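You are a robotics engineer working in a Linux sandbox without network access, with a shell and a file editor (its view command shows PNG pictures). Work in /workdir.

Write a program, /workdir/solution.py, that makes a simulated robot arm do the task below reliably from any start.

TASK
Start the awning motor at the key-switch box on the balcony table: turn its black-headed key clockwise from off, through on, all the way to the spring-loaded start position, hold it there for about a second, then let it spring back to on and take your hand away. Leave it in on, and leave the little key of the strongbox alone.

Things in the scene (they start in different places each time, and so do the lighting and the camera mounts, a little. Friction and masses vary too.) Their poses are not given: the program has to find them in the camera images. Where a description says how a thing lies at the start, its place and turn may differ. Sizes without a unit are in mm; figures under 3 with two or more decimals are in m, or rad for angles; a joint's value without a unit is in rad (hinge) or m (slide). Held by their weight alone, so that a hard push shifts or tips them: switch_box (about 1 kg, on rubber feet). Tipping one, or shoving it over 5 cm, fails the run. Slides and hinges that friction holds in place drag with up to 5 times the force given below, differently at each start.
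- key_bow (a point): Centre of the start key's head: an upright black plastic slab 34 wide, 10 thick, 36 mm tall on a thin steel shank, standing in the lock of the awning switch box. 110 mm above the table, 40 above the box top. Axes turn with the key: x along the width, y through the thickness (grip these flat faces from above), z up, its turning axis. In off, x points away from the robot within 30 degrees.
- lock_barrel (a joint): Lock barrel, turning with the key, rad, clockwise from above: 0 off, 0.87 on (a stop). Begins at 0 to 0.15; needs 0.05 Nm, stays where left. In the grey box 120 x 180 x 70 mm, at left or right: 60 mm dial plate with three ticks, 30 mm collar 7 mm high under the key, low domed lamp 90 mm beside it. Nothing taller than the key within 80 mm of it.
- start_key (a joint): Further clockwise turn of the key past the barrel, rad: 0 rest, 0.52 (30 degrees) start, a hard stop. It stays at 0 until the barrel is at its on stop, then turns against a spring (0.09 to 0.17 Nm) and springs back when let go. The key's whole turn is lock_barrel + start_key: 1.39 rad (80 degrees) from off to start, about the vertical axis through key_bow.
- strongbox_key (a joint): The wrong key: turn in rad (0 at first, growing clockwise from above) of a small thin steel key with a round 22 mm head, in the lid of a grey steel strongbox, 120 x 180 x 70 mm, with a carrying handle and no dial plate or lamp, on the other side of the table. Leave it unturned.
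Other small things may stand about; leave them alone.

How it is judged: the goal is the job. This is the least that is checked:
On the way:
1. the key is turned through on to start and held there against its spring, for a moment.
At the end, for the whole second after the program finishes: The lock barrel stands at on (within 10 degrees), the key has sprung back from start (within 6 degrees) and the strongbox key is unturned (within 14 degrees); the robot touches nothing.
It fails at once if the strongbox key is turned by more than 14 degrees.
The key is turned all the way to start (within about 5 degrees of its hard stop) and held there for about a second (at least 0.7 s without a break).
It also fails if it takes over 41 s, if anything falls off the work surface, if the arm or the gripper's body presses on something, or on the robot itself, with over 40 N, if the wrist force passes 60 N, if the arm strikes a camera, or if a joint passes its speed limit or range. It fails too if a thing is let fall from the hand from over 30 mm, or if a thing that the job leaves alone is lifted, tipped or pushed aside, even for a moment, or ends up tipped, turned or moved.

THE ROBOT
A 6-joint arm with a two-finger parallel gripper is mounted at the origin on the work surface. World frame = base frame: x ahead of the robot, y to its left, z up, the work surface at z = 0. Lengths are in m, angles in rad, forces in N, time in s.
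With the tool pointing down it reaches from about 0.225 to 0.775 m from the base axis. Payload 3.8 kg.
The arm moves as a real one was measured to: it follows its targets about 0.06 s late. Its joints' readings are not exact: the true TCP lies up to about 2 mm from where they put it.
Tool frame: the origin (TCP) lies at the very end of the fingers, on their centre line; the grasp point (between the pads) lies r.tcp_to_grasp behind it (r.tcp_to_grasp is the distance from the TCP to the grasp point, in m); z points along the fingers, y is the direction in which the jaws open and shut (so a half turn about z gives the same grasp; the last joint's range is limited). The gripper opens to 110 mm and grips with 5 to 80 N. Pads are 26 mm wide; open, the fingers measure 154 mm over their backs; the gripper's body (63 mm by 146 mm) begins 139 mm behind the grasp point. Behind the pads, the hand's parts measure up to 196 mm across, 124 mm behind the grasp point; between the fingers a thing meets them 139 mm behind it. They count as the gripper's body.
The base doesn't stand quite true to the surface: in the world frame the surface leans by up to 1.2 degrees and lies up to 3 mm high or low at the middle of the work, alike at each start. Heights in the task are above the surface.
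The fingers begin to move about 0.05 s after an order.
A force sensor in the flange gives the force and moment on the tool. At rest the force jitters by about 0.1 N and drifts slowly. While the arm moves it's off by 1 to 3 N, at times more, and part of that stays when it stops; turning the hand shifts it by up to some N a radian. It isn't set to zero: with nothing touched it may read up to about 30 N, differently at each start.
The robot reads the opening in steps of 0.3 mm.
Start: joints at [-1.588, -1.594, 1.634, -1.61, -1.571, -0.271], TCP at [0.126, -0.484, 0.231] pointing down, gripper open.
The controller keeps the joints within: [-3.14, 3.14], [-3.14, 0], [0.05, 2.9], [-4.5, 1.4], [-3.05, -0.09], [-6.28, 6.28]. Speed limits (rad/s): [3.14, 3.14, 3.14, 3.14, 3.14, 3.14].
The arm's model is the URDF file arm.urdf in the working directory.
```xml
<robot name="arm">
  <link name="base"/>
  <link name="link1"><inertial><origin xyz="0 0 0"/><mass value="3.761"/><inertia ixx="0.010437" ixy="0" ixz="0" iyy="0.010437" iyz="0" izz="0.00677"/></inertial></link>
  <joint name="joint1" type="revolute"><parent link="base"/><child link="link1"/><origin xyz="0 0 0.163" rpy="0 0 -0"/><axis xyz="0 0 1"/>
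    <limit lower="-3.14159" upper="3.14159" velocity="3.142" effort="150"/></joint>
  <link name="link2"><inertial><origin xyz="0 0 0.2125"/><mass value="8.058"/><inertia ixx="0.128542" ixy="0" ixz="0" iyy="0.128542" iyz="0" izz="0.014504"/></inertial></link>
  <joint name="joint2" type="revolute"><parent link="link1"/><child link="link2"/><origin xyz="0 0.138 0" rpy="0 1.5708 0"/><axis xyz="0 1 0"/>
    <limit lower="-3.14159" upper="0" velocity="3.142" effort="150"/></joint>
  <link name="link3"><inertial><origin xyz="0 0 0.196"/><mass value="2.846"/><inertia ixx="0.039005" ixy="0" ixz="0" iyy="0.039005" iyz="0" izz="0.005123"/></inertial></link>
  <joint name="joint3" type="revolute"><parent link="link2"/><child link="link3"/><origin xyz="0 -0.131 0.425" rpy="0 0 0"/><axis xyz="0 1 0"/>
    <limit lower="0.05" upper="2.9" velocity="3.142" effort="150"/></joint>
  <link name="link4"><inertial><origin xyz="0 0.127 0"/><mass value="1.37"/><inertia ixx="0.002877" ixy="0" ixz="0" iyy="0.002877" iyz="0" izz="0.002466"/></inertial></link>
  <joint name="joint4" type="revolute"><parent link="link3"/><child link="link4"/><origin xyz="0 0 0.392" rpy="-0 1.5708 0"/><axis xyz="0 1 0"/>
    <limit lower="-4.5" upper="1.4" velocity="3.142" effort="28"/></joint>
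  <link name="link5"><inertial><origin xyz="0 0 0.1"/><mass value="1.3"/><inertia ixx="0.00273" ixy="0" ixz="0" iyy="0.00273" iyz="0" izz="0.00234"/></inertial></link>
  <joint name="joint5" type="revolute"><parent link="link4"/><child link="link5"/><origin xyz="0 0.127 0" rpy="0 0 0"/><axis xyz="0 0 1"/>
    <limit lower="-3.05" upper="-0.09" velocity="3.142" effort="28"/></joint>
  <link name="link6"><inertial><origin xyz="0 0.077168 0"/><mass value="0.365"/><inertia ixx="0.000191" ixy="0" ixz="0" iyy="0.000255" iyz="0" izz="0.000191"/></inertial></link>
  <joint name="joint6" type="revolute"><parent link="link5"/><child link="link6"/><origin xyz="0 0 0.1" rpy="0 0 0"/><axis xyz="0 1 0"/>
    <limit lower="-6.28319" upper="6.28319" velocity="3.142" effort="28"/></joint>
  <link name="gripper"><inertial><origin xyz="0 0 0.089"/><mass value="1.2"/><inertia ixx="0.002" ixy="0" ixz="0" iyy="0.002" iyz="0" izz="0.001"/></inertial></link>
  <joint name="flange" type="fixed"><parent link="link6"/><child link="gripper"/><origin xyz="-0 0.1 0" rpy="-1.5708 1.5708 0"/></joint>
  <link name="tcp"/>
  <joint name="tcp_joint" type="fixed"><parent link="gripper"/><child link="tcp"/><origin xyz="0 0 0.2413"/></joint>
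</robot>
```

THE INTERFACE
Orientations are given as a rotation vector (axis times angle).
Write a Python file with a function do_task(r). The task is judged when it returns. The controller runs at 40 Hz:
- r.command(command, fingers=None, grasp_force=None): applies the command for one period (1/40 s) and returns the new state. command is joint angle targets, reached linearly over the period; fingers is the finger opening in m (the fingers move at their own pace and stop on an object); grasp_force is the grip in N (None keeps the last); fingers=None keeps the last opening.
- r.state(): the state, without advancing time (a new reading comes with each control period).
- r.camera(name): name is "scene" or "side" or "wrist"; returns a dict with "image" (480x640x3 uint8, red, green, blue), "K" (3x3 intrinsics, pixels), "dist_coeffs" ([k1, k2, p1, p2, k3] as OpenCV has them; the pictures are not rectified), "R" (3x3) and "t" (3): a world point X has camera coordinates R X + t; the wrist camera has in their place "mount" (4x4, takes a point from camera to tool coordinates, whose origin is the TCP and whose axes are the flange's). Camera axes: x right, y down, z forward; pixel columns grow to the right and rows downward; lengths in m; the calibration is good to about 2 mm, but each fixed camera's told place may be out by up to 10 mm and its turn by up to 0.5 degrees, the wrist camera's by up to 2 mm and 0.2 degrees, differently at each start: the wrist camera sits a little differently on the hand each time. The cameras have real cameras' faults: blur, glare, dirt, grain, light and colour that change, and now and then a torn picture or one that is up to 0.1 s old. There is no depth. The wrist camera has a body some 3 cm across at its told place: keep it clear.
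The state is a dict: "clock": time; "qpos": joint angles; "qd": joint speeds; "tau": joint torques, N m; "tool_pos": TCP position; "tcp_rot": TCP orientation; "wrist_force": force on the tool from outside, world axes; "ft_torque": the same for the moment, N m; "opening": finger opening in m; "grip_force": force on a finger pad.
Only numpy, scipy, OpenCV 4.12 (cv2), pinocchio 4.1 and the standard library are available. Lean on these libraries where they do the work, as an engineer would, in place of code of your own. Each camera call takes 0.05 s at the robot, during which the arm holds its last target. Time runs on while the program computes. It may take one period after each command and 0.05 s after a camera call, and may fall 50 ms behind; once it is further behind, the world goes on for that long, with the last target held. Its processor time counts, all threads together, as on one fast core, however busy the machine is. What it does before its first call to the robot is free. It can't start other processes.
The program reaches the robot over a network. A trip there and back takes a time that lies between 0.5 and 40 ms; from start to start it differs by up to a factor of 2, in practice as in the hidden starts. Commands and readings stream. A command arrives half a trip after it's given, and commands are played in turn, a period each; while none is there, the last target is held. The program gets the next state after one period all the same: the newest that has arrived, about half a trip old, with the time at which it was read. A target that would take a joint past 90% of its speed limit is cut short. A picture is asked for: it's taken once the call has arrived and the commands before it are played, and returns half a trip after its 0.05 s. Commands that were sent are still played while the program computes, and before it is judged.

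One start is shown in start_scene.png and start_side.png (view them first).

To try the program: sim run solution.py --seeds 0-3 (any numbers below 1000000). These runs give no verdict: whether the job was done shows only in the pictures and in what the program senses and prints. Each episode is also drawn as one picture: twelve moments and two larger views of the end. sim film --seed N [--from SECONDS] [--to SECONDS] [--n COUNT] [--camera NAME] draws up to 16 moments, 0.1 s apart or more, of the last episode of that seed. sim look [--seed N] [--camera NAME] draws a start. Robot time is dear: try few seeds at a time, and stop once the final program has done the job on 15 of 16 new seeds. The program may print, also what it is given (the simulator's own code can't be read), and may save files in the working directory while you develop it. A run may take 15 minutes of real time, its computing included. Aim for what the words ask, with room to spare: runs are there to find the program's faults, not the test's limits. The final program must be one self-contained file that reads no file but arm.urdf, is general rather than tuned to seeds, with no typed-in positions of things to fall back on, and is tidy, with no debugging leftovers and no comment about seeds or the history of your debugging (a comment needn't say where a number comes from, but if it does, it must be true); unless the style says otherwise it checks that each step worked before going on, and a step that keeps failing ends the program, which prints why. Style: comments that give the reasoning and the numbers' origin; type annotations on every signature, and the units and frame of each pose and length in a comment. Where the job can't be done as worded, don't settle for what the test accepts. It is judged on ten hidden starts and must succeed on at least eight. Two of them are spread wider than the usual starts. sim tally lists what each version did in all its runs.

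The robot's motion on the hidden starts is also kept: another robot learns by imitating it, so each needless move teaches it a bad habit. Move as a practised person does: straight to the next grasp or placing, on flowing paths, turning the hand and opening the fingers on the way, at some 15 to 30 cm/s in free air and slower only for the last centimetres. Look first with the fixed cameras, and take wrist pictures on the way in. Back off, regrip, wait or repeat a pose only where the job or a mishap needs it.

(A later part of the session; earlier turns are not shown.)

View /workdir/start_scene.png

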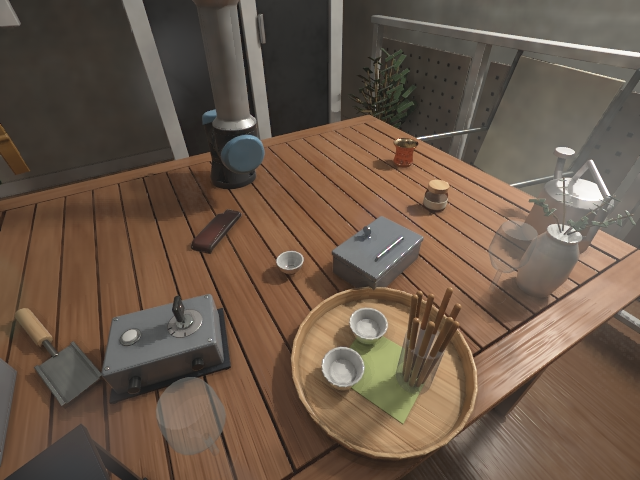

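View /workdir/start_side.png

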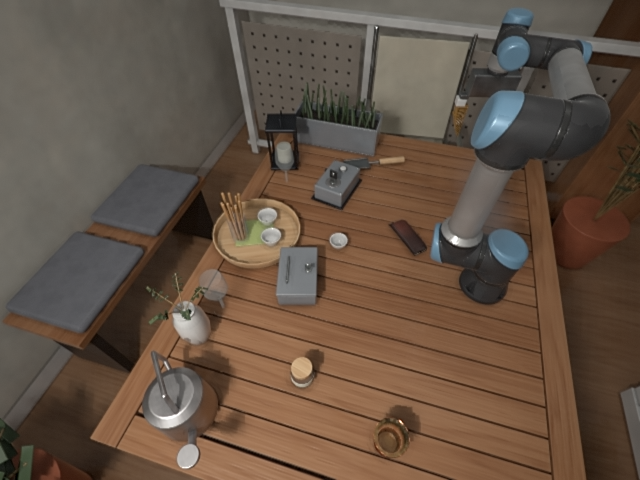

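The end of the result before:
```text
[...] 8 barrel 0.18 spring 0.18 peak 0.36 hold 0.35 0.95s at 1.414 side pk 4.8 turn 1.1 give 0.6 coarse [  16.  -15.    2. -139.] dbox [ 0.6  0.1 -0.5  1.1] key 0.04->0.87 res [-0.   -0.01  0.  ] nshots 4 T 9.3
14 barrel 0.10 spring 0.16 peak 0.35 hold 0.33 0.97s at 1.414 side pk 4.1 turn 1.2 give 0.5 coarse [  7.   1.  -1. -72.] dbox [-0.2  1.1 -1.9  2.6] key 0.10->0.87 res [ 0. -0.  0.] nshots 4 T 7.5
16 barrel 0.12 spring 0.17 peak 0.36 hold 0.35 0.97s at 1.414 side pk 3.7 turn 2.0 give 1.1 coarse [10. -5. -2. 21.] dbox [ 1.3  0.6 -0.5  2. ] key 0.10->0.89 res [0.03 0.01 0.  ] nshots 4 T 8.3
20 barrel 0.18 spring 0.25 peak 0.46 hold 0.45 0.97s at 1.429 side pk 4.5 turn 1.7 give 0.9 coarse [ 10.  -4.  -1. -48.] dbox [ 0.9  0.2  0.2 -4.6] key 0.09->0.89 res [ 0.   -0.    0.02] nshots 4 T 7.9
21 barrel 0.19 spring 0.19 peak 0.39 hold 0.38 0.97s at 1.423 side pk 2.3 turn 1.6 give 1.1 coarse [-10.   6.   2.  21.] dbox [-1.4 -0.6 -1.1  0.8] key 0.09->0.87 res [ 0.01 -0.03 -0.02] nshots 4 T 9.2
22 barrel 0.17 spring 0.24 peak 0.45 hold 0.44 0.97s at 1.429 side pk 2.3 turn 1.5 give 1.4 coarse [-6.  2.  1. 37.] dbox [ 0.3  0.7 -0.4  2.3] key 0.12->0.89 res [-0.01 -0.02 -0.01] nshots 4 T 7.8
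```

```bash
cd /workdir; grep "seed 20 drawn" log.txt; python3 - <<'E'
import pickle,numpy as np
np.set_printoptions(suppress=True,linewidth=200,precision=2)
for sd in (20,21):
    log,shots=pickle.load(open(f'data/r{sd}.pkl','rb')); t=np.array([l[2]['clock'] for l in log]); P=np.array([l[2]['tool_pos'] for l in log])
    print('first',t[0],'gaps',[(round(t[i],2),round(t[i+1]-t[i],3)) for i in np.where(np.diff(t)>.04)[0]])
    print((np.linalg.norm(P[4::4]-P[:-4:4],axis=1)/(t[4::4]-t[:-4:4])))
E
cp $(grep "seed 20 drawn" log.txt | awk '{print $NF}') pics/r.png
cat solution.py - > inj.py <<'E'

_tk=take_key; _ts=turn_to_start; _n=[0]
def take_key(arm,box):
    _n[0]+=1
    if _n[0]==1: box=Sighting(np.append(to_world(box.pose,np.array([-.036,0,0])),box.pose[3]),box.turn)
    return _tk(arm,box)
def turn_to_start(arm,box):
    if _n[0]==2:
        y=arm.yaw
        for t in progress(.4,1.3,.4): arm.give(y-t)
        return "injected"
    return _ts(arm,box)
E
sim run inj.py --seeds 5
```

View /workdir/pics/r.png

```text
seed 20 drawn, picture: /workdir/pics/film_50_20.png
first 0.2667 gaps [(np.float64(2.77), np.float64(0.092))]
[0.   0.02 0.07 0.14 0.21 0.26 0.28 0.28 0.28 0.28 0.28 0.28 0.28 0.28 0.28 0.28 0.28 0.28 0.28 0.28 0.26 0.21 0.16 0.08 0.03 0.   0.02 0.06 0.12 0.15 0.16 0.14 0.09 0.03 0.   0.   0.   0.   0.
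 0.   0.   0.   0.   0.   0.   0.   0.   0.   0.   0.   0.   0.   0.   0.   0.   0.   0.   0.   0.   0.   0.   0.   0.   0.   0.   0.   0.   0.   0.   0.03 0.1  0.17 0.2  0.17 0.1 ]
first 0.2583 gaps [(np.float64(4.06), np.float64(0.092))]
[0.   0.02 0.07 0.14 0.21 0.26 0.28 0.28 0.28 0.28 0.28 0.28 0.28 0.28 0.28 0.28 0.28 0.28 0.28 0.28 0.28 0.28 0.28 0.28 0.28 0.28 0.28 0.28 0.28 0.28 0.28 0.28 0.28 0.27 0.22 0.16 0.09 0.03 0.
 0.02 0.06 0.12 0.15 0.15 0.14 0.1  0.05 0.01 0.   0.   0.   0.   0.   0.   0.   0.   0.   0.   0.   0.   0.   0.   0.   0.   0.   0.   0.   0.   0.   0.   0.   0.   0.   0.   0.   0.   0.   0.
 0.   0.   0.   0.01 0.05 0.12 0.18 0.2  0.15 0.08]
seed 5: ran (15.41 s, 0.07 s of it while the program computed)
  peaks (forces smoothed over 0.04 s; joint_speed as a share of its limit): {'wrist_N': 2.53, 'joint_speed': 0.4}
  printed:
    RANK [(3.03, [0.446, -0.098, 0.0, 0.0]), (1.64, [0.591, 0.339, 0.0, -0.436])]
    SIGHT [ 0.4474 -0.0981 -0.0016 -0.0374] [0.91 0.58 0.96] 0.06 0.81
    SIGHT [ 0.4468 -0.098  -0.002  -0.0365] [0.94 0.9  1.  ] 0.06 0.65
    Mishap: the fingers closed to 0.6 mm, not on the key's head.
    SIGHT [ 0.4465 -0.0986 -0.0019 -0.0355] [0.78 0.83 1.  ] 0.45 0.68
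    Mishap: injected.
    SIGHT [ 0.4453 -0.0995 -0.0011 -0.0359] [0.63 0.85 1.  ] 0.885 0.41
    Done: the key was held at start and stands at on.
seed 5 drawn, picture: /workdir/pics/film_51_5.png
1 run
```

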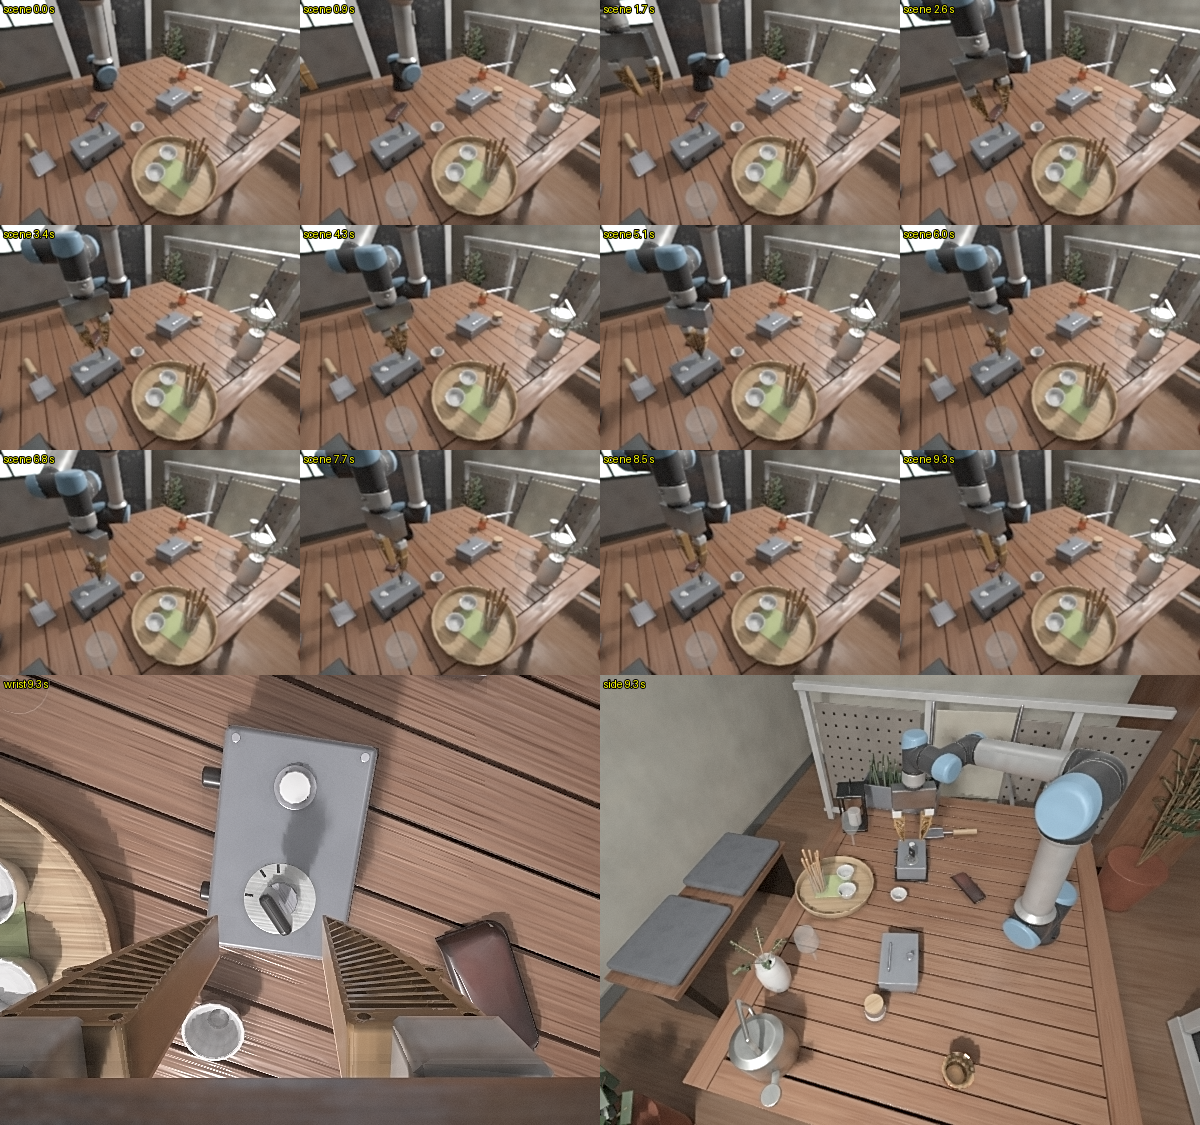

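```bash
cd /workdir; sed -i '/print("SIGHT"/d;/print("RANK"/d' solution.py; python3 - <<'E'
import numpy as np, solution as S
class F:
    tcp_to_grasp=.0189
    def __init__(s): s.q=[]
    def state(s): return dict(qpos=np.array([-1.5883,-1.5943,1.6338,-1.6103,-1.5708,-.2713]),tool_pos=np.array([.1255,-.484,.2311]),tcp_rot=np.array([1.9224,2.4847,0]))
    def command(s,q,**k): s.q.append(q); return s.state()
for x,y,a in [(.3,.1,.9),(.3,.4,-.9),(.3,-.1,.9),(.35,-.35,.9),(.77,-.05,0),(.65,.45,.5),(.7,-.35,-.8)]:
    f=F(); A=S.Arm(f); ab=np.array([x,y,.17]); b=ab+[0,0,.06]; p=A.path([b,b,ab],a,.28,.6)
    for pl,yw in p: A.step(pl,yw)
    q=np.array(f.q); print(x,y,a,(np.abs(np.diff(q,axis=0)).max(0)*40).round(2),q[:,2].min().round(2),q[:,2].max().round(2),'rmin',round(min(np.hypot(*pl[:2]) for pl,_ in p),3))
E
cat solution.py; awk 'length>120' solution.py
```

```text
0.3 0.1 0.9 [1.16 0.56 0.46 0.52 0.   1.1 ] 1.63 2.14 rmin 0.259
0.3 0.4 -0.9 [1.44 0.62 0.49 0.42 0.   1.24] 1.63 2.08 rmin 0.217
0.3 -0.1 0.9 [0.85 0.49 0.46 0.47 0.   1.75] 1.63 2.14 rmin 0.315
0.35 -0.35 0.9 [0.59 0.14 0.41 0.5  0.   2.86] 1.63 1.79 rmin 0.48
0.77 -0.05 0 [0.6  0.62 0.87 0.36 0.   0.29] 0.78 1.7 rmin 0.472
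0.65 0.45 0.5 [0.84 0.76 1.1  0.35 0.   0.25] 0.67 1.94 rmin 0.346
0.7 -0.35 -0.8 [0.57 0.64 0.92 0.4  0.   0.4 ] 0.7 1.63 rmin 0.5
"""Start the awning motor: turn the black key to start, hold it there, let it spring back to on.

The fixed cameras find the switch box and tell it from the strongbox. A wrist picture taken on
the way in gives the key's axis and turn. The hard stop is found by feel, and a last wrist
picture checks that the key stands at on.

Units are m, rad, s, N and N m unless said otherwise. Frames:
  world  the robot's base frame, z up.
  box    origin on the table under the key's axis, z up, x along the key's width in off (away
         from the robot); the lamp lies towards -y.
  tool   origin at the TCP, z along the fingers, y along the jaws' travel.
A yaw is anticlockwise from above, from world x; a key's turn is clockwise from off.
"""
from __future__ import annotations

from dataclasses import dataclass
from typing import Any

import cv2
import numpy as np
import pinocchio as pin
from scipy.interpolate import BPoly
from scipy.optimize import least_squares
from scipy.signal import savgol_filter
from scipy.spatial.transform import Rotation

Array = np.ndarray
Robot = Any  # the interface object handed to do_task
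State = dict[str, Any]

cv2.setNumThreads(1)  # all threads' time counts, so more of them gain nothing

# The switch box as the task describes it (m, box frame; turns in rad).
LID_HALF = np.array([0.060, 0.090])
LID_Z = 0.070
KEY_Z = 0.110
KEY_HALF = np.array([0.017, 0.005, 0.018])
DIAL_RADIUS = 0.030
LAMP_Y = -0.090
TURN_AT_FIRST = 0.15  # at most
TURN_ON = 0.87
TURN_START = 1.39
# Its details as measured in rectified pictures (m, box frame).
LID_Y = -0.040  # the lid's centre
RIM_Z = 0.065  # the lid's edges are rounded, so its outline lies a little below its top
DIAL_Z = 0.0715
LAMP_Z = 0.078
LAMP_RADIUS = 0.012
PLATE_RIM = 0.005  # the middle of the black foot plate's rim, outside the walls

PERIOD = 1 / 40  # s
FLANGE_TO_TCP = 0.2413  # m, from the URDF
CRUISE = 0.28  # m/s in free air
LOOK_HEIGHT = 0.060  # m, TCP over the key's centre: the fingertips clear the key by 42 mm
OPENING = 0.060  # m: 25 mm clear on each side of the key, and dial and lamp stay in view
GRIP = 40.0  # N: across 26 mm pads this carries about 1 N m, well over what the key needs
STOP_RISE = 0.08  # N m over the spring's moment: some 8 times the sensor's jitter
JAM_TORQUE = 0.6  # N m: more than the stiffest barrel (0.25) and spring (0.17) together
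LAST_TRY = 30.0  # s: a try takes under 8 s and the job must end within 41 s


class StepFailed(Exception):
    """A step did not work, and trying again is of no use."""


def yaw_matrix(yaw: float) -> Array:
    """Rotation (3x3) by yaw (rad) about z."""
    return pin.rpy.rpyToMatrix(0.0, 0.0, float(yaw))


def to_world(pose: Array, points: Array) -> Array:
    """Box-frame points (..., 3; m) in the world, for a box pose (x, y, z in m, yaw; world)."""
    return points @ yaw_matrix(pose[3]).T + pose[:3]


def grid(xs: Array, ys: Array, z: float) -> Array:
    """Level grid of points (len(xs), len(ys), 3), in the units and frame of its arguments."""
    return np.stack(np.broadcast_arrays(xs[:, None], ys[None, :], z), axis=-1)


def circle(count: int) -> Array:
    """Level unit vectors (count, 3), evenly spread over a full turn."""
    angles = np.linspace(0, 2 * np.pi, count, endpoint=False)
    return np.column_stack([np.cos(angles), np.sin(angles), np.zeros(count)])


# ------------------------------------------------------------------------------------ cameras

@dataclass
class View:
    """A picture with its calibration; a world point X (m) has camera coordinates R X + t."""

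    image: Array  # RGB, float32, 0 to 255
    K: Array
    distortion: Array
    R: Array
    t: Array
    fingers: Array | None = None  # wrist camera only: 1 where a finger hides the scene

    def centre(self) -> Array:
        """The camera's place (m, world)."""
        return -self.R.T @ self.t

    def project(self, points: Array) -> Array:
        """Pixels (..., 2) of world points (..., 3; m).

        Written out because cv2.projectPoints also builds Jacobians, too slow for whole grids.
        """
        local = points @ self.R.T + self.t
        x, y = local[..., 0] / local[..., 2], local[..., 1] / local[..., 2]
        k1, k2, p1, p2, k3 = self.distortion
        r2 = x * x + y * y
        radial = 1 + r2 * (k1 + r2 * (k2 + r2 * k3))
        u = x * radial + 2 * p1 * x * y + p2 * (r2 + 2 * x * x)
        v = y * radial + 2 * p2 * x * y + p1 * (r2 + 2 * y * y)
        return np.stack([self.K[0, 0] * u + self.K[0, 2], self.K[1, 1] * v + self.K[1, 2]], -1)

    def sample(self, layer: Array, points: Array) -> Array:
        """Values of a picture-sized layer where the world points (rows, columns, 3; m) appear."""
        return cv2.remap(layer, self.project(points).astype(np.float32), None, cv2.INTER_LINEAR,
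                         borderMode=cv2.BORDER_REPLICATE)

    def brightness(self) -> Array:
        """Log brightness, whose differences do not depend on the exposure; +8 calms dark grain."""
        return np.log(cv2.GaussianBlur(cv2.cvtColor(self.image, cv2.COLOR_RGB2GRAY), (0, 0), 0.8) + 8)


def fixed_view(shot: dict[str, Any]) -> View:
    """The view of a fixed camera's picture."""
    return View(shot["image"].astype(np.float32), shot["K"], shot["dist_coeffs"], shot["R"], shot["t"])


def wrist_view(shot: dict[str, Any], state: State) -> View:
    """The view of a wrist picture, taken with the arm as in state."""
    tool = pin.SE3(Rotation.from_rotvec(state["tcp_rot"]).as_matrix(), np.array(state["tool_pos"]))
    world_to_camera = np.linalg.inv(tool.homogeneous @ shot["mount"])
    view = View(shot["image"].astype(np.float32), shot["K"], shot["dist_coeffs"],
                world_to_camera[:3, :3], world_to_camera[:3, 3], np.zeros(shot["image"].shape[:2], np.uint8))
    # A finger is a wedge, 26 mm wide and some 35 mm thick 120 mm from its tip; these corners
    # (m, tool frame, y from the pad's face) wrap it with a few mm to spare.
    wedge = np.array([[x, y, z] for x in (-0.016, 0.016)
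                      for y, z in ((-0.003, 0.002), (0.006, 0.002), (-0.003, -0.12), (0.045, -0.12))])
    for side in (-1, 1):
        corners = (wedge + [0, state["opening"] / 2, 0]) * [1, side, 1]
        pixels = view.project(corners @ tool.rotation.T + tool.translation)
        cv2.fillConvexPoly(view.fingers, cv2.convexHull(pixels.round().astype(np.int32)), 1)
    return view


# ------------------------------------------------------- finding the box with the fixed cameras

def grey_lids(views: list[View]) -> list[tuple[float, Array]]:
    """(score up to 1, box pose; m, world) of all within reach that looks like a grey box's lid.

    Grey is told from the wood by its red-to-blue ratio, which shadows hardly change. Drawn on
    the plane of the lids, the two pictures agree only on things that lie in that plane.
    """
    cell = 0.004  # m
    plane = grid(np.arange(0.15, 0.90, cell), np.arange(-0.60, 0.60, cell), LID_Z)  # the reach ahead
    grey = np.ones(plane.shape[:2], np.float32)
    for view in views:
        colour = cv2.GaussianBlur(view.image, (0, 0), 1.0) + 8
        warmth = view.sample(np.log(colour[..., 0] / colour[..., 2]), plane)
        steel, wood = np.percentile(warmth, [3, 55])  # most of the plane shows wood
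        grey = np.minimum(grey, np.clip((wood - warmth) / (wood - steel), 0, 1).astype(np.float32))

    span = np.arange(-32, 33) * cell
    yaws = np.radians(np.arange(-60, 61, 5))  # twice the 30 degrees that the task allows
    scores = []
    for yaw in yaws:
        outside = (np.abs(grid(span, span, 0.0) @ yaw_matrix(yaw))[..., :2] - LID_HALF).max(-1)
        lid, border = outside < 0, (outside > 0) & (outside < 0.02)
        scores.append(cv2.filter2D(grey, -1, (lid / lid.sum() - border / border.sum()).astype(np.float32)))
    best, best_yaw = np.max(scores, axis=0), yaws[np.argmax(scores, axis=0)]

    radius = np.hypot(plane[..., 0], plane[..., 1])
    best[(radius < 0.225) | (radius > 0.82)] = 0  # the arm's reach, and the key is 40 mm off centre

    lids = []
    while len(lids) < 4 and best.max() > 0.3:  # real lids were seen to score 0.5 to 0.85
        row, column = np.unravel_index(best.argmax(), best.shape)
        yaw = best_yaw[row, column]
        origin = plane[row, column] - yaw_matrix(yaw) @ [0, LID_Y, LID_Z]
        lids.append((float(best[row, column]), np.append(origin, yaw)))
        cv2.circle(best, (int(column), int(row)), round(0.1 / cell), 0, -1)  # boxes cannot overlap
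    return lids


def switch_marks(view: View, brightness: Array, pose: Array) -> tuple[float, Array]:
    """How clearly a view shows the switch box's marks near a box pose, and the shift (m, world).

    The marks, none of which the strongbox has: a pale lamp, a black key head and a black foot
    plate, with plain lid around them. Each is a contrast in log brightness, capped so that a
    single glint or shadow cannot decide. Each camera gets a shift of its own, as its told pose
    may be some 15 mm out at the box.
    """
    span = np.arange(-0.020, 0.0201, 0.002)
    shifts = grid(span, span, 0.0).reshape(-1, 1, 3)

    def seen(points: Array) -> Array:
        """Log brightness (shifts, points) at box-frame points (m)."""
        return view.sample(brightness, to_world(pose, points.reshape(-1, 3)) + shifts)

    lid = seen(grid(np.array([-0.045, 0.045]), LID_Y + np.linspace(-0.07, 0.07, 6), LID_Z))
    level = np.median(lid, axis=1)
    lamp = seen(0.006 * circle(6) + [0, LAMP_Y, LAMP_Z]).mean(1)
    bezel = np.median(seen(0.020 * circle(10) + [0, LAMP_Y, LID_Z]), axis=1)
    head = seen(np.array([[x, 0, KEY_Z + z] for x in (-0.009, 0.009) for z in (-0.009, 0, 0.009)])).mean(1)

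    # The plate shows along the wall that faces the camera most squarely.
    towards = (view.centre() - pose[:3]) @ yaw_matrix(pose[3])
    axis = int(np.abs(towards[:2]).argmax())
    outward, along = np.eye(3)[axis] * np.sign(towards[axis]), np.eye(3)[1 - axis]
    foot = [0, LID_Y, 0] + outward * LID_HALF[axis] + np.linspace(-0.8, 0.8, 7)[:, None] * along * LID_HALF[1 - axis]
    plate = np.median(seen(foot + outward * 0.02) - seen(foot + outward * PLATE_RIM + [0, 0, 0.004]), axis=1)

    marks = np.array([(lamp - np.maximum(bezel, level)) / 0.4, (level - head) / 0.8, plate / 0.8])
    score = np.tanh(marks).sum(0)
    return float(score.max()), shifts[score.argmax(), 0]


def rank_boxes(views: list[View]) -> list[tuple[float, Array]]:
    """(score, box pose; m, world) of each grey box, the likeliest switch box first."""
    layers = [view.brightness() for view in views]
    ranked = []
    for lid_score, pose in grey_lids(views):
        scores, shifts = zip(*(switch_marks(view, layer, pose) for view, layer in zip(views, layers)))
        ranked.append((lid_score + float(np.mean(scores)), pose + np.append(np.mean(shifts, axis=0), 0)))
    return sorted(ranked, key=lambda entry: -entry[0])


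# ---------------------------------------------------------- measuring it with the wrist camera

def box_outline() -> tuple[Array, Array, Array]:
    """Points (m, box frame) on the edges seen from above, their outward normals and their parts.

    The parts are numbered: 0 the lid's rim, 1 the dial plate, 2 the lamp.
    """
    points, normals = [], []
    for outward in circle(4).round():
        along = np.array([-outward[1], outward[0], 0])
        reach = np.abs(along[:2]) @ LID_HALF - 0.010  # short of the rounded corners
        middle = [0, LID_Y, RIM_Z] + outward * (np.abs(outward[:2]) @ LID_HALF)
        for step in np.arange(-reach, reach + 1e-6, 0.005):
            points.append(middle + step * along)
            normals.append(outward)
    dial, lamp = circle(48), circle(24)
    return (np.vstack([points, DIAL_RADIUS * dial + [0, 0, DIAL_Z], LAMP_RADIUS * lamp + [0, LAMP_Y, LAMP_Z]]),
            np.vstack([normals, dial, lamp]), np.repeat([0, 1, 2], [len(points), len(dial), len(lamp)]))


OUTLINE, NORMALS, PARTS = box_outline()
# RGB to (brightness, red minus blue). The second weighs more: it sets grey off from wood and
# ignores most of a shadow's edge.
EDGE_COLOURS = np.array([[1 / 3, 1 / 3, 1 / 3], [1.5, 0.0, -1.5]], np.float32)


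def match_outline(view: View, colours: Array, guess: Array) -> Array:
    """The box pose (m, world) within 40 mm and 15 degrees of guess that best explains the edges."""
    cell, reach = 0.002, 20  # m; cells of search to each side
    half = np.array([45, 75])  # cells: holds the outline at any of the yaws tried
    plane = to_world(guess, grid(*(np.arange(-n - reach, n + reach + 1) * cell for n in half), LID_Z))
    patch = cv2.GaussianBlur(view.sample(colours, plane), (0, 0), 0.8)
    slope = np.gradient(patch, axis=0) + 1j * np.gradient(patch, axis=1)
    # Squaring doubles the angle, so an edge counts the same whichever side is the lighter.
    edges = (slope ** 2).sum(-1)
    edges /= np.abs(edges) + np.percentile(np.abs(edges), 70) + 1e-6
    edges[view.sample(view.fingers, plane) > 0] = 0
    field = np.dstack([edges.real, edges.imag]).astype(np.float32)
    windows = np.lib.stride_tricks.sliding_window_view(field, (2 * reach + 1, 2 * reach + 1), axis=(0, 1))

    found = []
    for yaw in np.radians(np.arange(-15, 16, 1.5)):
        rows, columns = ((OUTLINE @ yaw_matrix(yaw).T)[:, :2] / cell + half).round().astype(int).T
        doubled = 2 * (np.arctan2(NORMALS[:, 1], NORMALS[:, 0]) + yaw)
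        score = np.tensordot(np.column_stack([np.cos(doubled), np.sin(doubled)]), windows[rows, columns], 2)
        row, column = np.unravel_index(score.argmax(), score.shape)
        found.append((score.max(), (row - reach) * cell, (column - reach) * cell, yaw))
    _, x, y, yaw = max(found)
    return np.append(to_world(guess, np.array([x, y, 0.0])), guess[3] + yaw)


def snap_outline(view: View, colours: Array, pose: Array, reach: float) -> tuple[Array, Array]:
    """Fit the box pose (m, world) to the strongest edges within reach (m) of its outline.

    Also returns, for each part, the share of its visible points that lie on an edge.
    """
    step = 0.00025  # m, about a third of a pixel
    offsets = np.arange(-reach, reach + step / 2, step)
    across = to_world(pose, OUTLINE[:, None] + offsets[:, None] * NORMALS[:, None])
    strength = np.linalg.norm(np.gradient(view.sample(colours, across), axis=1), axis=-1)
    strength = cv2.GaussianBlur(strength, (7, 1), 1.5)
    visible = ~view.sample(view.fingers, across).any(axis=1)
    peak = strength.argmax(axis=1)
    used = visible & (peak > 0) & (peak < len(offsets) - 1)
< truncated lines 303-330 >
...ay(ys), top).reshape(-1, 3)
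        turned = np.array([points @ yaw_matrix(-turn).T for turn in turns])
        return view.sample(brightness, to_world(pose, turned)).mean(1)

    contrast = strip([-0.0065, 0.0065]) - strip([-0.003, 0.003])
    return float(turns[contrast.argmax()]), float(contrast.max())


@dataclass
class Sighting:
    """What a wrist picture shows of the switch box."""

    pose: Array  # the box's x, y, z (m) and yaw, world
    turn: float  # the key's, rad


def sight_box(view: View, guess: Array, most_turn: float) -> Sighting | None:
    """Measure the switch box near the pose guess (m, world), its key turned by up to most_turn (rad).

    None if the picture does not show the switch box there.
    """
    colours = cv2.GaussianBlur(cv2.transform(view.image, EDGE_COLOURS), (0, 0), 0.8)
    pose = match_outline(view, colours, guess)
    for reach in (0.005, 0.003, 0.0025):
        pose, shares = snap_outline(view, colours, pose, reach)
    turn, darkness = key_turn(view, pose, most_turn)
    # Glare or shade can spoil any one part, so the three are judged together; chance alone gives
    # a share of about 0.35. The strongbox has the same outline, but nothing dark at the key's place.
    if shares.mean() < 0.5 or darkness < 0.08:
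        return None
    return Sighting(pose, turn)


# -------------------------------------------------------------------------------------- motion

def progress(distance: float, speed: float, ramp: float, end_speed: float = 0.0) -> Array:
    """Distance covered after each period of a move from rest, with cosine ramps of ramp (s).

    Distance is in m or rad, and the top and end speeds are in the same per s.
    """
    duration = max(2 * ramp, ramp + (distance - end_speed * ramp / 2) / speed)
    times = np.arange(0.5, np.ceil(duration / PERIOD)) * PERIOD
    rise, fall = (0.5 - 0.5 * np.cos(np.pi * np.clip(t / ramp, 0, 1)) for t in (times, times[::-1]))
    tail, body = end_speed * (1 - fall) * PERIOD, rise * fall
    return np.cumsum(tail + body * (distance - tail.sum()) / body.sum())


def hand_yaw(state: State) -> float:
    """The measured yaw (rad, world) of tool -x, the side on which the wrist camera sits."""
    x, y, _ = Rotation.from_rotvec(state["tcp_rot"]).apply([-1.0, 0.0, 0.0])
    return float(np.arctan2(y, x))


class ForceSensor:
    """The flange's force and moment, less a zero that shifts as the hand turns.

    Over the key's turn the zero was seen to shift by up to 0.6 N m, several times the spring's
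    moment. But it follows the hand's yaw repeatably, as a + b cos(yaw) + c sin(yaw), and on the
    way in the hand sweeps about the same yaws in free air, so it is learned there.
    """

    def __init__(self) -> None:
        self.places: list[Array] = []  # TCP, m, world
        self.terms: list[Array] = []
        self.readings: list[Array] = []
        self.zero = np.zeros((3, 6))

    @staticmethod
    def unpack(state: State) -> tuple[Array, Array]:
        """The zero's terms (1, cos yaw, sin yaw), and force (N) and moment (N m) in world axes."""
        yaw = hand_yaw(state)
        return np.array([1.0, np.cos(yaw), np.sin(yaw)]), np.append(state["wrist_force"], state["ft_torque"])

    @staticmethod
    def turned(wrench: Array, terms: Array, sense: int) -> Array:
        """A force and moment (N, N m) from the hand's yawed axes to the world's (+1) or back (-1)."""
        return (wrench.reshape(2, 3) @ yaw_matrix(sense * np.arctan2(terms[2], terms[1])).T).ravel()

    def note(self, state: State) -> None:
        """Keep a reading taken with nothing touched."""
        terms, wrench = self.unpack(state)
        self.places.append(np.array(state["tool_pos"]))
        self.terms.append(terms)
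        self.readings.append(self.turned(wrench, terms, -1))

    def tare(self) -> None:
        """Fit the zero to the readings kept, and pin it to the last four, taken nearly at rest."""
        terms, readings = np.array(self.terms), np.array(self.readings)
        # Speeding up sideways loads the sensor with the gripper's mass, so such readings count less.
        swerve = savgol_filter(np.array(self.places)[:, :2], 9, 2, deriv=2, delta=PERIOD, axis=0, mode="nearest")
        weights = 1 / (1 + (swerve ** 2).sum(1, keepdims=True) / 0.1 ** 2)
        damping = 0.03 * np.eye(3)[1:]  # keeps b and c sane if the hand has hardly turned
        self.zero = np.linalg.lstsq(np.vstack([terms * weights, damping]),
                                    np.vstack([readings * weights, np.zeros((2, 6))]), rcond=None)[0]
        self.zero[0] += (readings[-4:] - terms[-4:] @ self.zero).mean(0)

    def read(self, state: State) -> Array:
        """Force (N) and moment (N m) on the tool as two rows, world axes."""
        terms, wrench = self.unpack(state)
        return (wrench - self.turned(terms @ self.zero, terms, 1)).reshape(2, 3)


class Arm:
    """The arm with its hand pointing down, steered by the TCP's place (m, world) and a yaw.

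    With the hand at the key's yaw, the pads face the key's flats and the wrist camera is on the
    side away from the robot.
    """

    def __init__(self, robot: Robot) -> None:
        self.model = pin.buildModelFromUrdf("arm.urdf")
        self.data = self.model.createData()
        self.tcp = self.model.getFrameId("tcp")
        self.robot = robot
        self.state: State = robot.state()
        self.joints = np.array(self.state["qpos"])  # the last target, as are place and yaw
        self.place = np.array(self.state["tool_pos"])
        self.yaw = hand_yaw(self.state)
        self.sensor = ForceSensor()

    def step(self, place: Array, yaw: float, opening: float | None = None) -> None:
        """Command the TCP's place (m, world), the yaw and the opening (m) for one period."""
        wanted = yaw_matrix(yaw) @ np.diag([-1.0, 1.0, -1.0])
        joints = self.joints.copy()
        for _ in range(10):  # Newton steps from the last target, which is always near
            jacobian = pin.computeFrameJacobian(self.model, self.data, joints, self.tcp, pin.LOCAL_WORLD_ALIGNED)
            tool = pin.updateFramePlacement(self.model, self.data, self.tcp)
            error = np.append(place - tool.translation, pin.log3(wanted @ tool.rotation.T))
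            if np.linalg.norm(error) < 1e-6:
                break
            joints += np.linalg.solve(jacobian, error)
        else:
            raise StepFailed(f"the place {np.round(place, 3)} is out of reach")
        self.joints, self.place, self.yaw = joints, np.array(place), yaw
        self.state = self.robot.command(joints, fingers=opening, grasp_force=GRIP)

    def fly(self, place: Array, yaw: float, opening: float) -> None:
        """As step (m, rad; world), for free air: the reading teaches the sensor its zero."""
        self.step(place, yaw, opening)
        self.sensor.note(self.state)

    def wrench(self) -> Array:
        """Force (N) and moment (N m) on the tool as two rows, world axes."""
        return self.sensor.read(self.state)

    def path(self, controls: list[Array], yaw: float, speed: float, ramp: float) -> list[tuple[Array, float]]:
        """(place, yaw) for each period along a Bezier curve from here through controls (m, world)."""
        curve = BPoly(np.array([self.place, *controls])[:, None], [0, 1])
        knots = np.linspace(0, 1, 400)
        lengths = np.append(0, np.cumsum(np.linalg.norm(np.diff(curve(knots), axis=0), axis=1)))
        covered = progress(lengths[-1], speed, ramp)
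        places = curve(np.interp(covered, lengths, knots))
        share = np.clip(covered / (0.9 * lengths[-1]), 0, 1)  # the hand is turned before it arrives
        yaws = self.yaw + (yaw - self.yaw) * share ** 2 * (3 - 2 * share)
        return list(zip(places, yaws))

    def give(self, yaw: float, opening: float | None = None) -> None:
        """One period at yaw, giving way sideways to the key so that the box is not dragged.

        Camera and arm leave the hand a millimetre or two off the key's axis. The side force is
        taken from the moment at the flange, which is far steadier in motion than the force
        reading. The contact takes a few N per mm and the loop lags about 0.1 s, so 1.2 mm/s
        per N is quick and still stable; 0.3 N is left for the sensor's drift.
        """
        moment = self.wrench()[1]
        force = np.array([-moment[1], moment[0], 0.0]) / (FLANGE_TO_TCP - self.robot.tcp_to_grasp)
        size = np.linalg.norm(force)
        speed = 0.0012 * np.clip(size - 0.3, 0, 10)
        self.step(self.place + force / (size + 1e-9) * speed * PERIOD, yaw, opening)


# ------------------------------------------------------------------------------------- the job

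def find_boxes(arm: Arm) -> list[Array]:
    """Poses (m, world) of the two boxes, the likelier switch box first."""
    best: list[tuple[float, Array]] = []
    for _ in range(3):
        ranked = rank_boxes([fixed_view(arm.robot.camera(name)) for name in ("scene", "side")])
        if ranked and (not best or ranked[0][0] > best[0][0]):
            best = ranked
        if best and best[0][0] > 1.9:  # the switch box was seen to score over 2, the strongbox under 1.7
            break
    if not best:
        raise StepFailed("the fixed cameras show no grey box within reach")
    return [pose for _, pose in best[:2]]


def look(arm: Arm, guess: Array, most_turn: float) -> Sighting | None:
    """Measure the box under the hand as sight_box does; a bad picture is taken again."""
    for _ in range(4):
        shot = arm.robot.camera("wrist")
        arm.state = arm.robot.state()
        sighting = sight_box(wrist_view(shot, arm.state), guess, most_turn)
        if sighting is not None:
            return sighting
    return None


def approach(arm: Arm, poses: list[Array]) -> Sighting:
    """Sweep in over the first of the box poses (m, world) that proves to be the switch box."""
    for pose in poses:
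        above = to_world(pose, np.array([0, 0, KEY_Z + LOOK_HEIGHT]))
        # The curve ends straight down, so a picture that is a little old is not out sideways.
        bend = above + [0, 0, 0.06]
        for place, yaw in arm.path([bend, bend, above], pose[3] - TURN_AT_FIRST / 2, CRUISE, 0.6):
            arm.fly(place, yaw, OPENING)
        sighting = look(arm, pose, TURN_AT_FIRST)
        if sighting is not None:
            return sighting
    raise StepFailed("the wrist camera finds no box with a dial, a lamp and a black key")


def take_key(arm: Arm, box: Sighting) -> str | None:
    """Lower the hand around the key's head and close on it. Returns what went wrong, if anything."""
    # With the pads 2 mm above the head's centre, the fingertips stay 16 mm over the collar.
    grasp = to_world(box.pose, np.array([0, 0, KEY_Z + 0.002 - arm.robot.tcp_to_grasp]))
    over = grasp + [0, 0, 0.045]  # in line with the key before the fingertips pass its top
    path = arm.path([over, over, grasp], box.pose[3] - min(box.turn, TURN_ON), 0.16, 0.4)
    arm.sensor.tare()
    for (place, yaw), opening in zip(path, np.linspace(OPENING, 0.022, len(path))):
        arm.fly(place, yaw, opening)
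        if np.linalg.norm(arm.wrench()[0]) > 12:  # N; motion alone gives a few
            return "the fingers met something on the way down"

    # The fingers lag their orders, so during these periods they are still clear of the key.
    for opening in (0.020, 0.018, 0.016, 0.015):
        arm.fly(arm.place, arm.yaw, opening)
    arm.sensor.tare()
    # Closing slowly lets the hand centre itself when one pad touches first.
    for opening in np.linspace(0.014, 0.006, 10):
        arm.give(arm.yaw, opening)
    for _ in range(20):
        arm.give(arm.yaw, 0.0)
        if arm.state["grip_force"] > 0.7 * GRIP:
            break
    # The head is 10 mm thick, and reads as about 8 mm under this grip.
    if arm.state["grip_force"] < 0.5 * GRIP or not 0.005 < arm.state["opening"] < 0.014:
        return f"the fingers closed to {arm.state['opening'] * 1000:.1f} mm, not on the key's head"
    return None


def turn_to_start(arm: Arm, box: Sighting) -> str | None:
    """Turn the gripped key to its hard stop and hold it. Returns what went wrong, if anything.

    The box's yaw says where the stop is. The hand turns briskly up to there and creeps on until
    it feels it; the key resists a clockwise turn with a moment about world +z.
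    """
    creep = 0.12  # rad/s: the arm's lag then adds only about 0.1 N m at the stop
    first_yaw, stop_yaw = arm.yaw, box.pose[3] - TURN_START
    torques = []
    for turned in progress(first_yaw - stop_yaw, 1.3, 0.4, creep):
        arm.give(first_yaw - turned)
        torques.append(arm.wrench()[1, 2])
        if torques[-1] > JAM_TORQUE:
            return "the key jammed short of start"
    # The stop shows as a rise over the spring's moment just before, whatever the zero's error.
    spring = np.median(torques[-10:])
    while arm.wrench()[1, 2] < spring + STOP_RISE:
        if arm.yaw < stop_yaw - 0.15:
            return "no stop was felt at start"
        arm.give(arm.yaw - creep * PERIOD)
    for _ in range(round(0.9 / PERIOD)):  # with the fingers' delay in opening, a second in all
        arm.give(arm.yaw)
        if arm.wrench()[1, 2] < spring - STOP_RISE:
            return "the key slipped while it was held at start"
    return None


def let_go(arm: Arm) -> None:
    """Open the fingers, so that the key springs back, and lift the hand clear."""
    # The key follows the opening pads back instead of snapping. At on, 30 degrees askew, its
    # head spans 26 mm between them, so by 36 mm it is free.
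    for opening in np.arange(arm.state["opening"] + 0.002, 0.037, 0.002):
        arm.step(arm.place, arm.yaw, opening)
    for place, yaw in arm.path([arm.place + [0, 0, 0.08]], arm.yaw, 0.2, 0.4):
        arm.fly(place, yaw, OPENING)


def start_motor(arm: Arm) -> None:
    """Do the whole job, trying again from above the key if a step did not work."""
    box = approach(arm, find_boxes(arm))
    for _ in range(3):
        trouble = take_key(arm, box) or turn_to_start(arm, box)
        let_go(arm)
        seen = look(arm, box.pose, TURN_START)
        if seen is None:
            raise StepFailed(trouble or "the key was held at start, but no picture shows where it stands now")
        box = seen
        if trouble is None and abs(box.turn - TURN_ON) > 0.12:  # rad; the reading is good to about 0.05
            trouble = f"the key came to rest at {box.turn:.2f} rad, not at on"
        if trouble is None:
            return
        print(f"Mishap: {trouble}.")
        if arm.state["clock"] > LAST_TRY:
            break
    raise StepFailed(trouble)


def do_task(r: Robot) -> None:
    """Do the job, or print why it could not be done."""
    try:
        start_motor(Arm(r))
    except StepFailed as failure:
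        print(f"Stopped: {failure}.")
    else:
        print("Done: the key was held at start and stands at on.")
```

```bash
cd /workdir; python3 - <<'E'
s=open('solution.py').read()
def rep(a,b):
    global s
    assert s.count(a)==1,a
    s=s.replace(a,b)
rep("        covered = progress(lengths[-1], speed, ramp)\n","""        # A short path with a large turn is slowed: the yaw below peaks at 1.5 / 0.9 of its mean rate.
        speed = min(speed, 0.6 * TOP_YAW_RATE * lengths[-1] / (abs(yaw - self.yaw) + 1e-6))
        covered = progress(lengths[-1], speed, ramp)
""")
rep("LOOK_HEIGHT = 0.060","TOP_YAW_RATE = 2.0  # rad/s, about two thirds of the last joint's limit\nLOOK_HEIGHT = 0.060")
rep("Its details as measured in rectified pictures","Its details as estimated from camera pictures")
rep("the reading is good to about 0.05","the reading scatters by up to 0.05")
rep('''through controls (m, world)."""
        curve''','''through controls (m, world).

        The hand turns to yaw (rad) on the way; speed (m/s) and ramp (s) are as in progress.
        """
        curve''')
open('solution.py','w').write(s)
import pickle,numpy as np,solution as S
log,shots=pickle.load(open('data/r20.pkl','rb')); n,c,st=shots[2]
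for im in (c['image']*0,np.random.randint(0,255,c['image'].shape).astype(np.uint8),c['image']): print(S.sight_box(S.wrist_view(dict(c,image=im),st),np.array([.52,-.175,0,.17]),.15))
E
sim run solution.py --seeds 100-107 | tee f1.txt
```

```text
None
None
Sighting(pose=array([ 0.51097127, -0.17014876,  0.00053816,  0.22313825]), turn=0.09)
seed 100: ran (10.82 s, 0.15 s of it while the program computed)
  peaks (forces smoothed over 0.04 s; joint_speed as a share of its limit): {'wrist_N': 2.34, 'joint_speed': 0.41}
  printed:
    Done: the key was held at start and stands at on.
seed 101: ran (9.07 s, 0.09 s of it while the program computed)
  peaks (forces smoothed over 0.04 s; joint_speed as a share of its limit): {'wrist_N': 2.56, 'joint_speed': 0.41}
  printed:
    Done: the key was held at start and stands at on.
seed 102: ran (10.33 s, 0.1 s of it while the program computed)
  peaks (forces smoothed over 0.04 s; joint_speed as a share of its limit): {'wrist_N': 2.39, 'joint_speed': 0.41}
  printed:
    Done: the key was held at start and stands at on.
seed 103: ran (9.34 s, 0.07 s of it while the program computed)
  peaks (forces smoothed over 0.04 s; joint_speed as a share of its limit): {'wrist_N': 2.5, 'joint_speed': 0.41}
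  printed:
    Done: the key was held at start and stands at on.
seed 104: ran (10.53 s, 0.11 s of it while the program computed)
  peaks (forces smoothed over 0.04 s; joint_speed as a share of its limit): {'wrist_N': 2.49, 'joint_speed': 0.41}
  printed:
    Done: the key was held at start and stands at on.
seed 105: ran (10.84 s, 0.1 s of it while the program computed)
  peaks (forces smoothed over 0.04 s; joint_speed as a share of its limit): {'wrist_N': 4.12, 'joint_speed': 0.41}
  printed:
    Done: the key was held at start and stands at on.
seed 106: ran (9.37 s, 0.08 s of it while the program computed)
  peaks (forces smoothed over 0.04 s; joint_speed as a share of its limit): {'wrist_N': 2.49, 'joint_speed': 0.41}
  printed:
    Done: the key was held at start and stands at on.
seed 107: ran (10.48 s, 0.11 s of it while the program computed)
  peaks (forces smoothed over 0.04 s; joint_speed as a share of its limit): {'wrist_N': 2.4, 'joint_speed': 0.41}
  printed:
    Done: the key was held at start and stands at on.
seed 100 drawn, picture: /workdir/pics/film_59_100.png
seed 101 drawn, picture: /workdir/pics/film_59_101.png
seed 102 drawn, picture: /workdir/pics/film_59_102.png
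seed 103 drawn, picture: /workdir/pics/film_59_103.png
seed 104 drawn, picture: /workdir/pics/film_59_104.png
seed 105 drawn, picture: /workdir/pics/film_59_105.png
seed 106 drawn, picture: /workdir/pics/film_59_106.png
seed 107 drawn, picture: /workdir/pics/film_59_107.png
8 run
```

```bash
cd /workdir; sim run solution.py --seeds 108-115 | tee f2.txt | grep -v drawn; python3 - <<'E'
import cv2,numpy as np
fs=[l.split()[-1] for f in('f1.txt','f2.txt') for l in open(f) if 'drawn' in l]; ims=[]
for f in fs:
    im=cv2.imread(f); a=np.hstack([im[700:1000,170:400],cv2.resize(im[760:1060,760:1060],(260,300))]); cv2.putText(a,f[-7:-4],(5,20),0,.7,(0,255,255),2); ims.append(a)
cv2.imwrite('pics/r.png',np.vstack([np.hstack(ims[i:i+4]) for i in range(0,16,4)]))
E
sim tally
```

View /workdir/pics/r.png

```text
seed 108: ran (10.79 s, 0.09 s of it while the program computed)
  peaks (forces smoothed over 0.04 s; joint_speed as a share of its limit): {'wrist_N': 2.35, 'joint_speed': 0.41}
  printed:
    Done: the key was held at start and stands at on.
seed 109: ran (9.84 s, 0.08 s of it while the program computed)
  peaks (forces smoothed over 0.04 s; joint_speed as a share of its limit): {'wrist_N': 4.42, 'joint_speed': 0.41}
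  printed:
    Done: the key was held at start and stands at on.
seed 110: ran (9.21 s, 0.1 s of it while the program computed)
  peaks (forces smoothed over 0.04 s; joint_speed as a share of its limit): {'wrist_N': 2.59, 'joint_speed': 0.41}
  printed:
    Done: the key was held at start and stands at on.
seed 111: ran (10.15 s, 0.09 s of it while the program computed)
  peaks (forces smoothed over 0.04 s; joint_speed as a share of its limit): {'wrist_N': 2.41, 'joint_speed': 0.4}
  printed:
    Done: the key was held at start and stands at on.
seed 112: ran (10.57 s, 0.08 s of it while the program computed)
  peaks (forces smoothed over 0.04 s; joint_speed as a share of its limit): {'wrist_N': 3.56, 'joint_speed': 0.4}
  printed:
    Done: the key was held at start and stands at on.
seed 113: ran (9.93 s, 0.1 s of it while the program computed)
  peaks (forces smoothed over 0.04 s; joint_speed as a share of its limit): {'wrist_N': 2.73, 'joint_speed': 0.4}
  printed:
    Done: the key was held at start and stands at on.
seed 114: ran (8.76 s, 0.08 s of it while the program computed)
  peaks (forces smoothed over 0.04 s; joint_speed as a share of its limit): {'wrist_N': 2.61, 'joint_speed': 0.41}
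  printed:
    Done: the key was held at start and stands at on.
seed 115: ran (8.84 s, 0.09 s of it while the program computed)
  peaks (forces smoothed over 0.04 s; joint_speed as a share of its limit): {'wrist_N': 2.59, 'joint_speed': 0.4}
  printed:
    Done: the key was held at start and stands at on.
8 run
version 1, capture.py: 4 runs, on seeds 0-3; peak wrist force 0 N, highest fall 0 mm, largest shift of a thing to be left alone 0 mm
version 2, capture.py: 20 runs, on seeds 4-23; peak wrist force 0 N, highest fall 0 mm, largest shift of a thing to be left alone 0 mm
version 3, exp1.py: 4 runs, on seeds 0-3; peak wrist force 1 N, highest fall 0 mm, largest shift of a thing to be left alone 0 mm
version 4, dev.py: 2 runs, on seeds 0-1; peak wrist force 4 N, highest fall 0 mm, largest shift of a thing to be left alone 0 mm
version 5, dev.py: 6 runs, on seeds 2-7; peak wrist force 4 N, highest fall 0 mm, largest shift of a thing to be left alone 0 mm
version 6, dev.py: 8 runs, on seeds 5-6,8-13; peak wrist force 5 N, highest fall 0 mm, largest shift of a thing to be left alone 0 mm
version 7, dev.py: 6 runs, on seeds 8,14,16,20-22; peak wrist force 3 N, highest fall 0 mm, largest shift of a thing to be left alone 0 mm
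version 8, inj.py: 1 runs, on seeds 5; peak wrist force 2 N, highest fall 0 mm, largest shift of a thing to be left alone 0 mm
version 9, solution.py as it stands: 16 runs, on seeds 100-115; peak wrist force 4 N, highest fall 0 mm, largest shift of a thing to be left alone 0 mm
```

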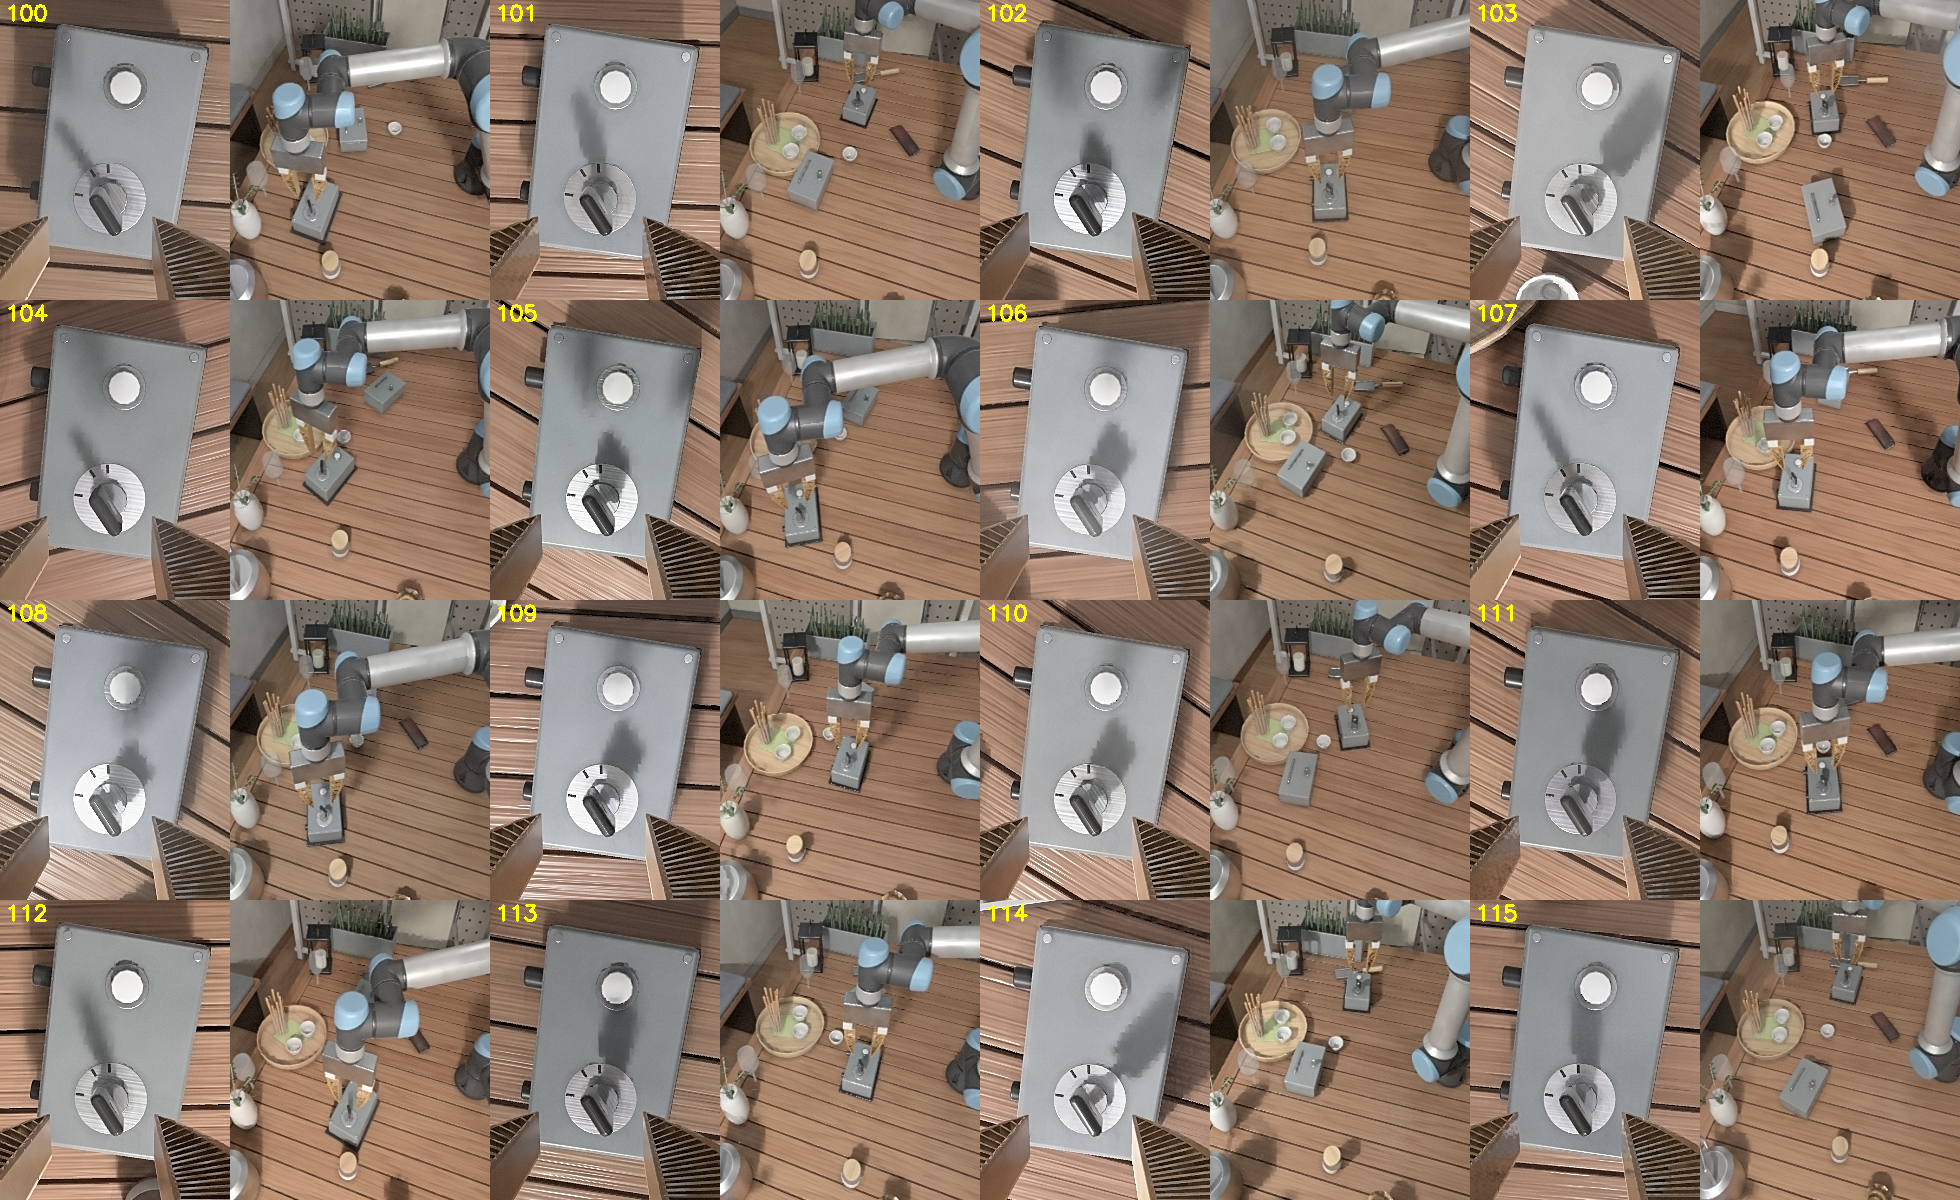

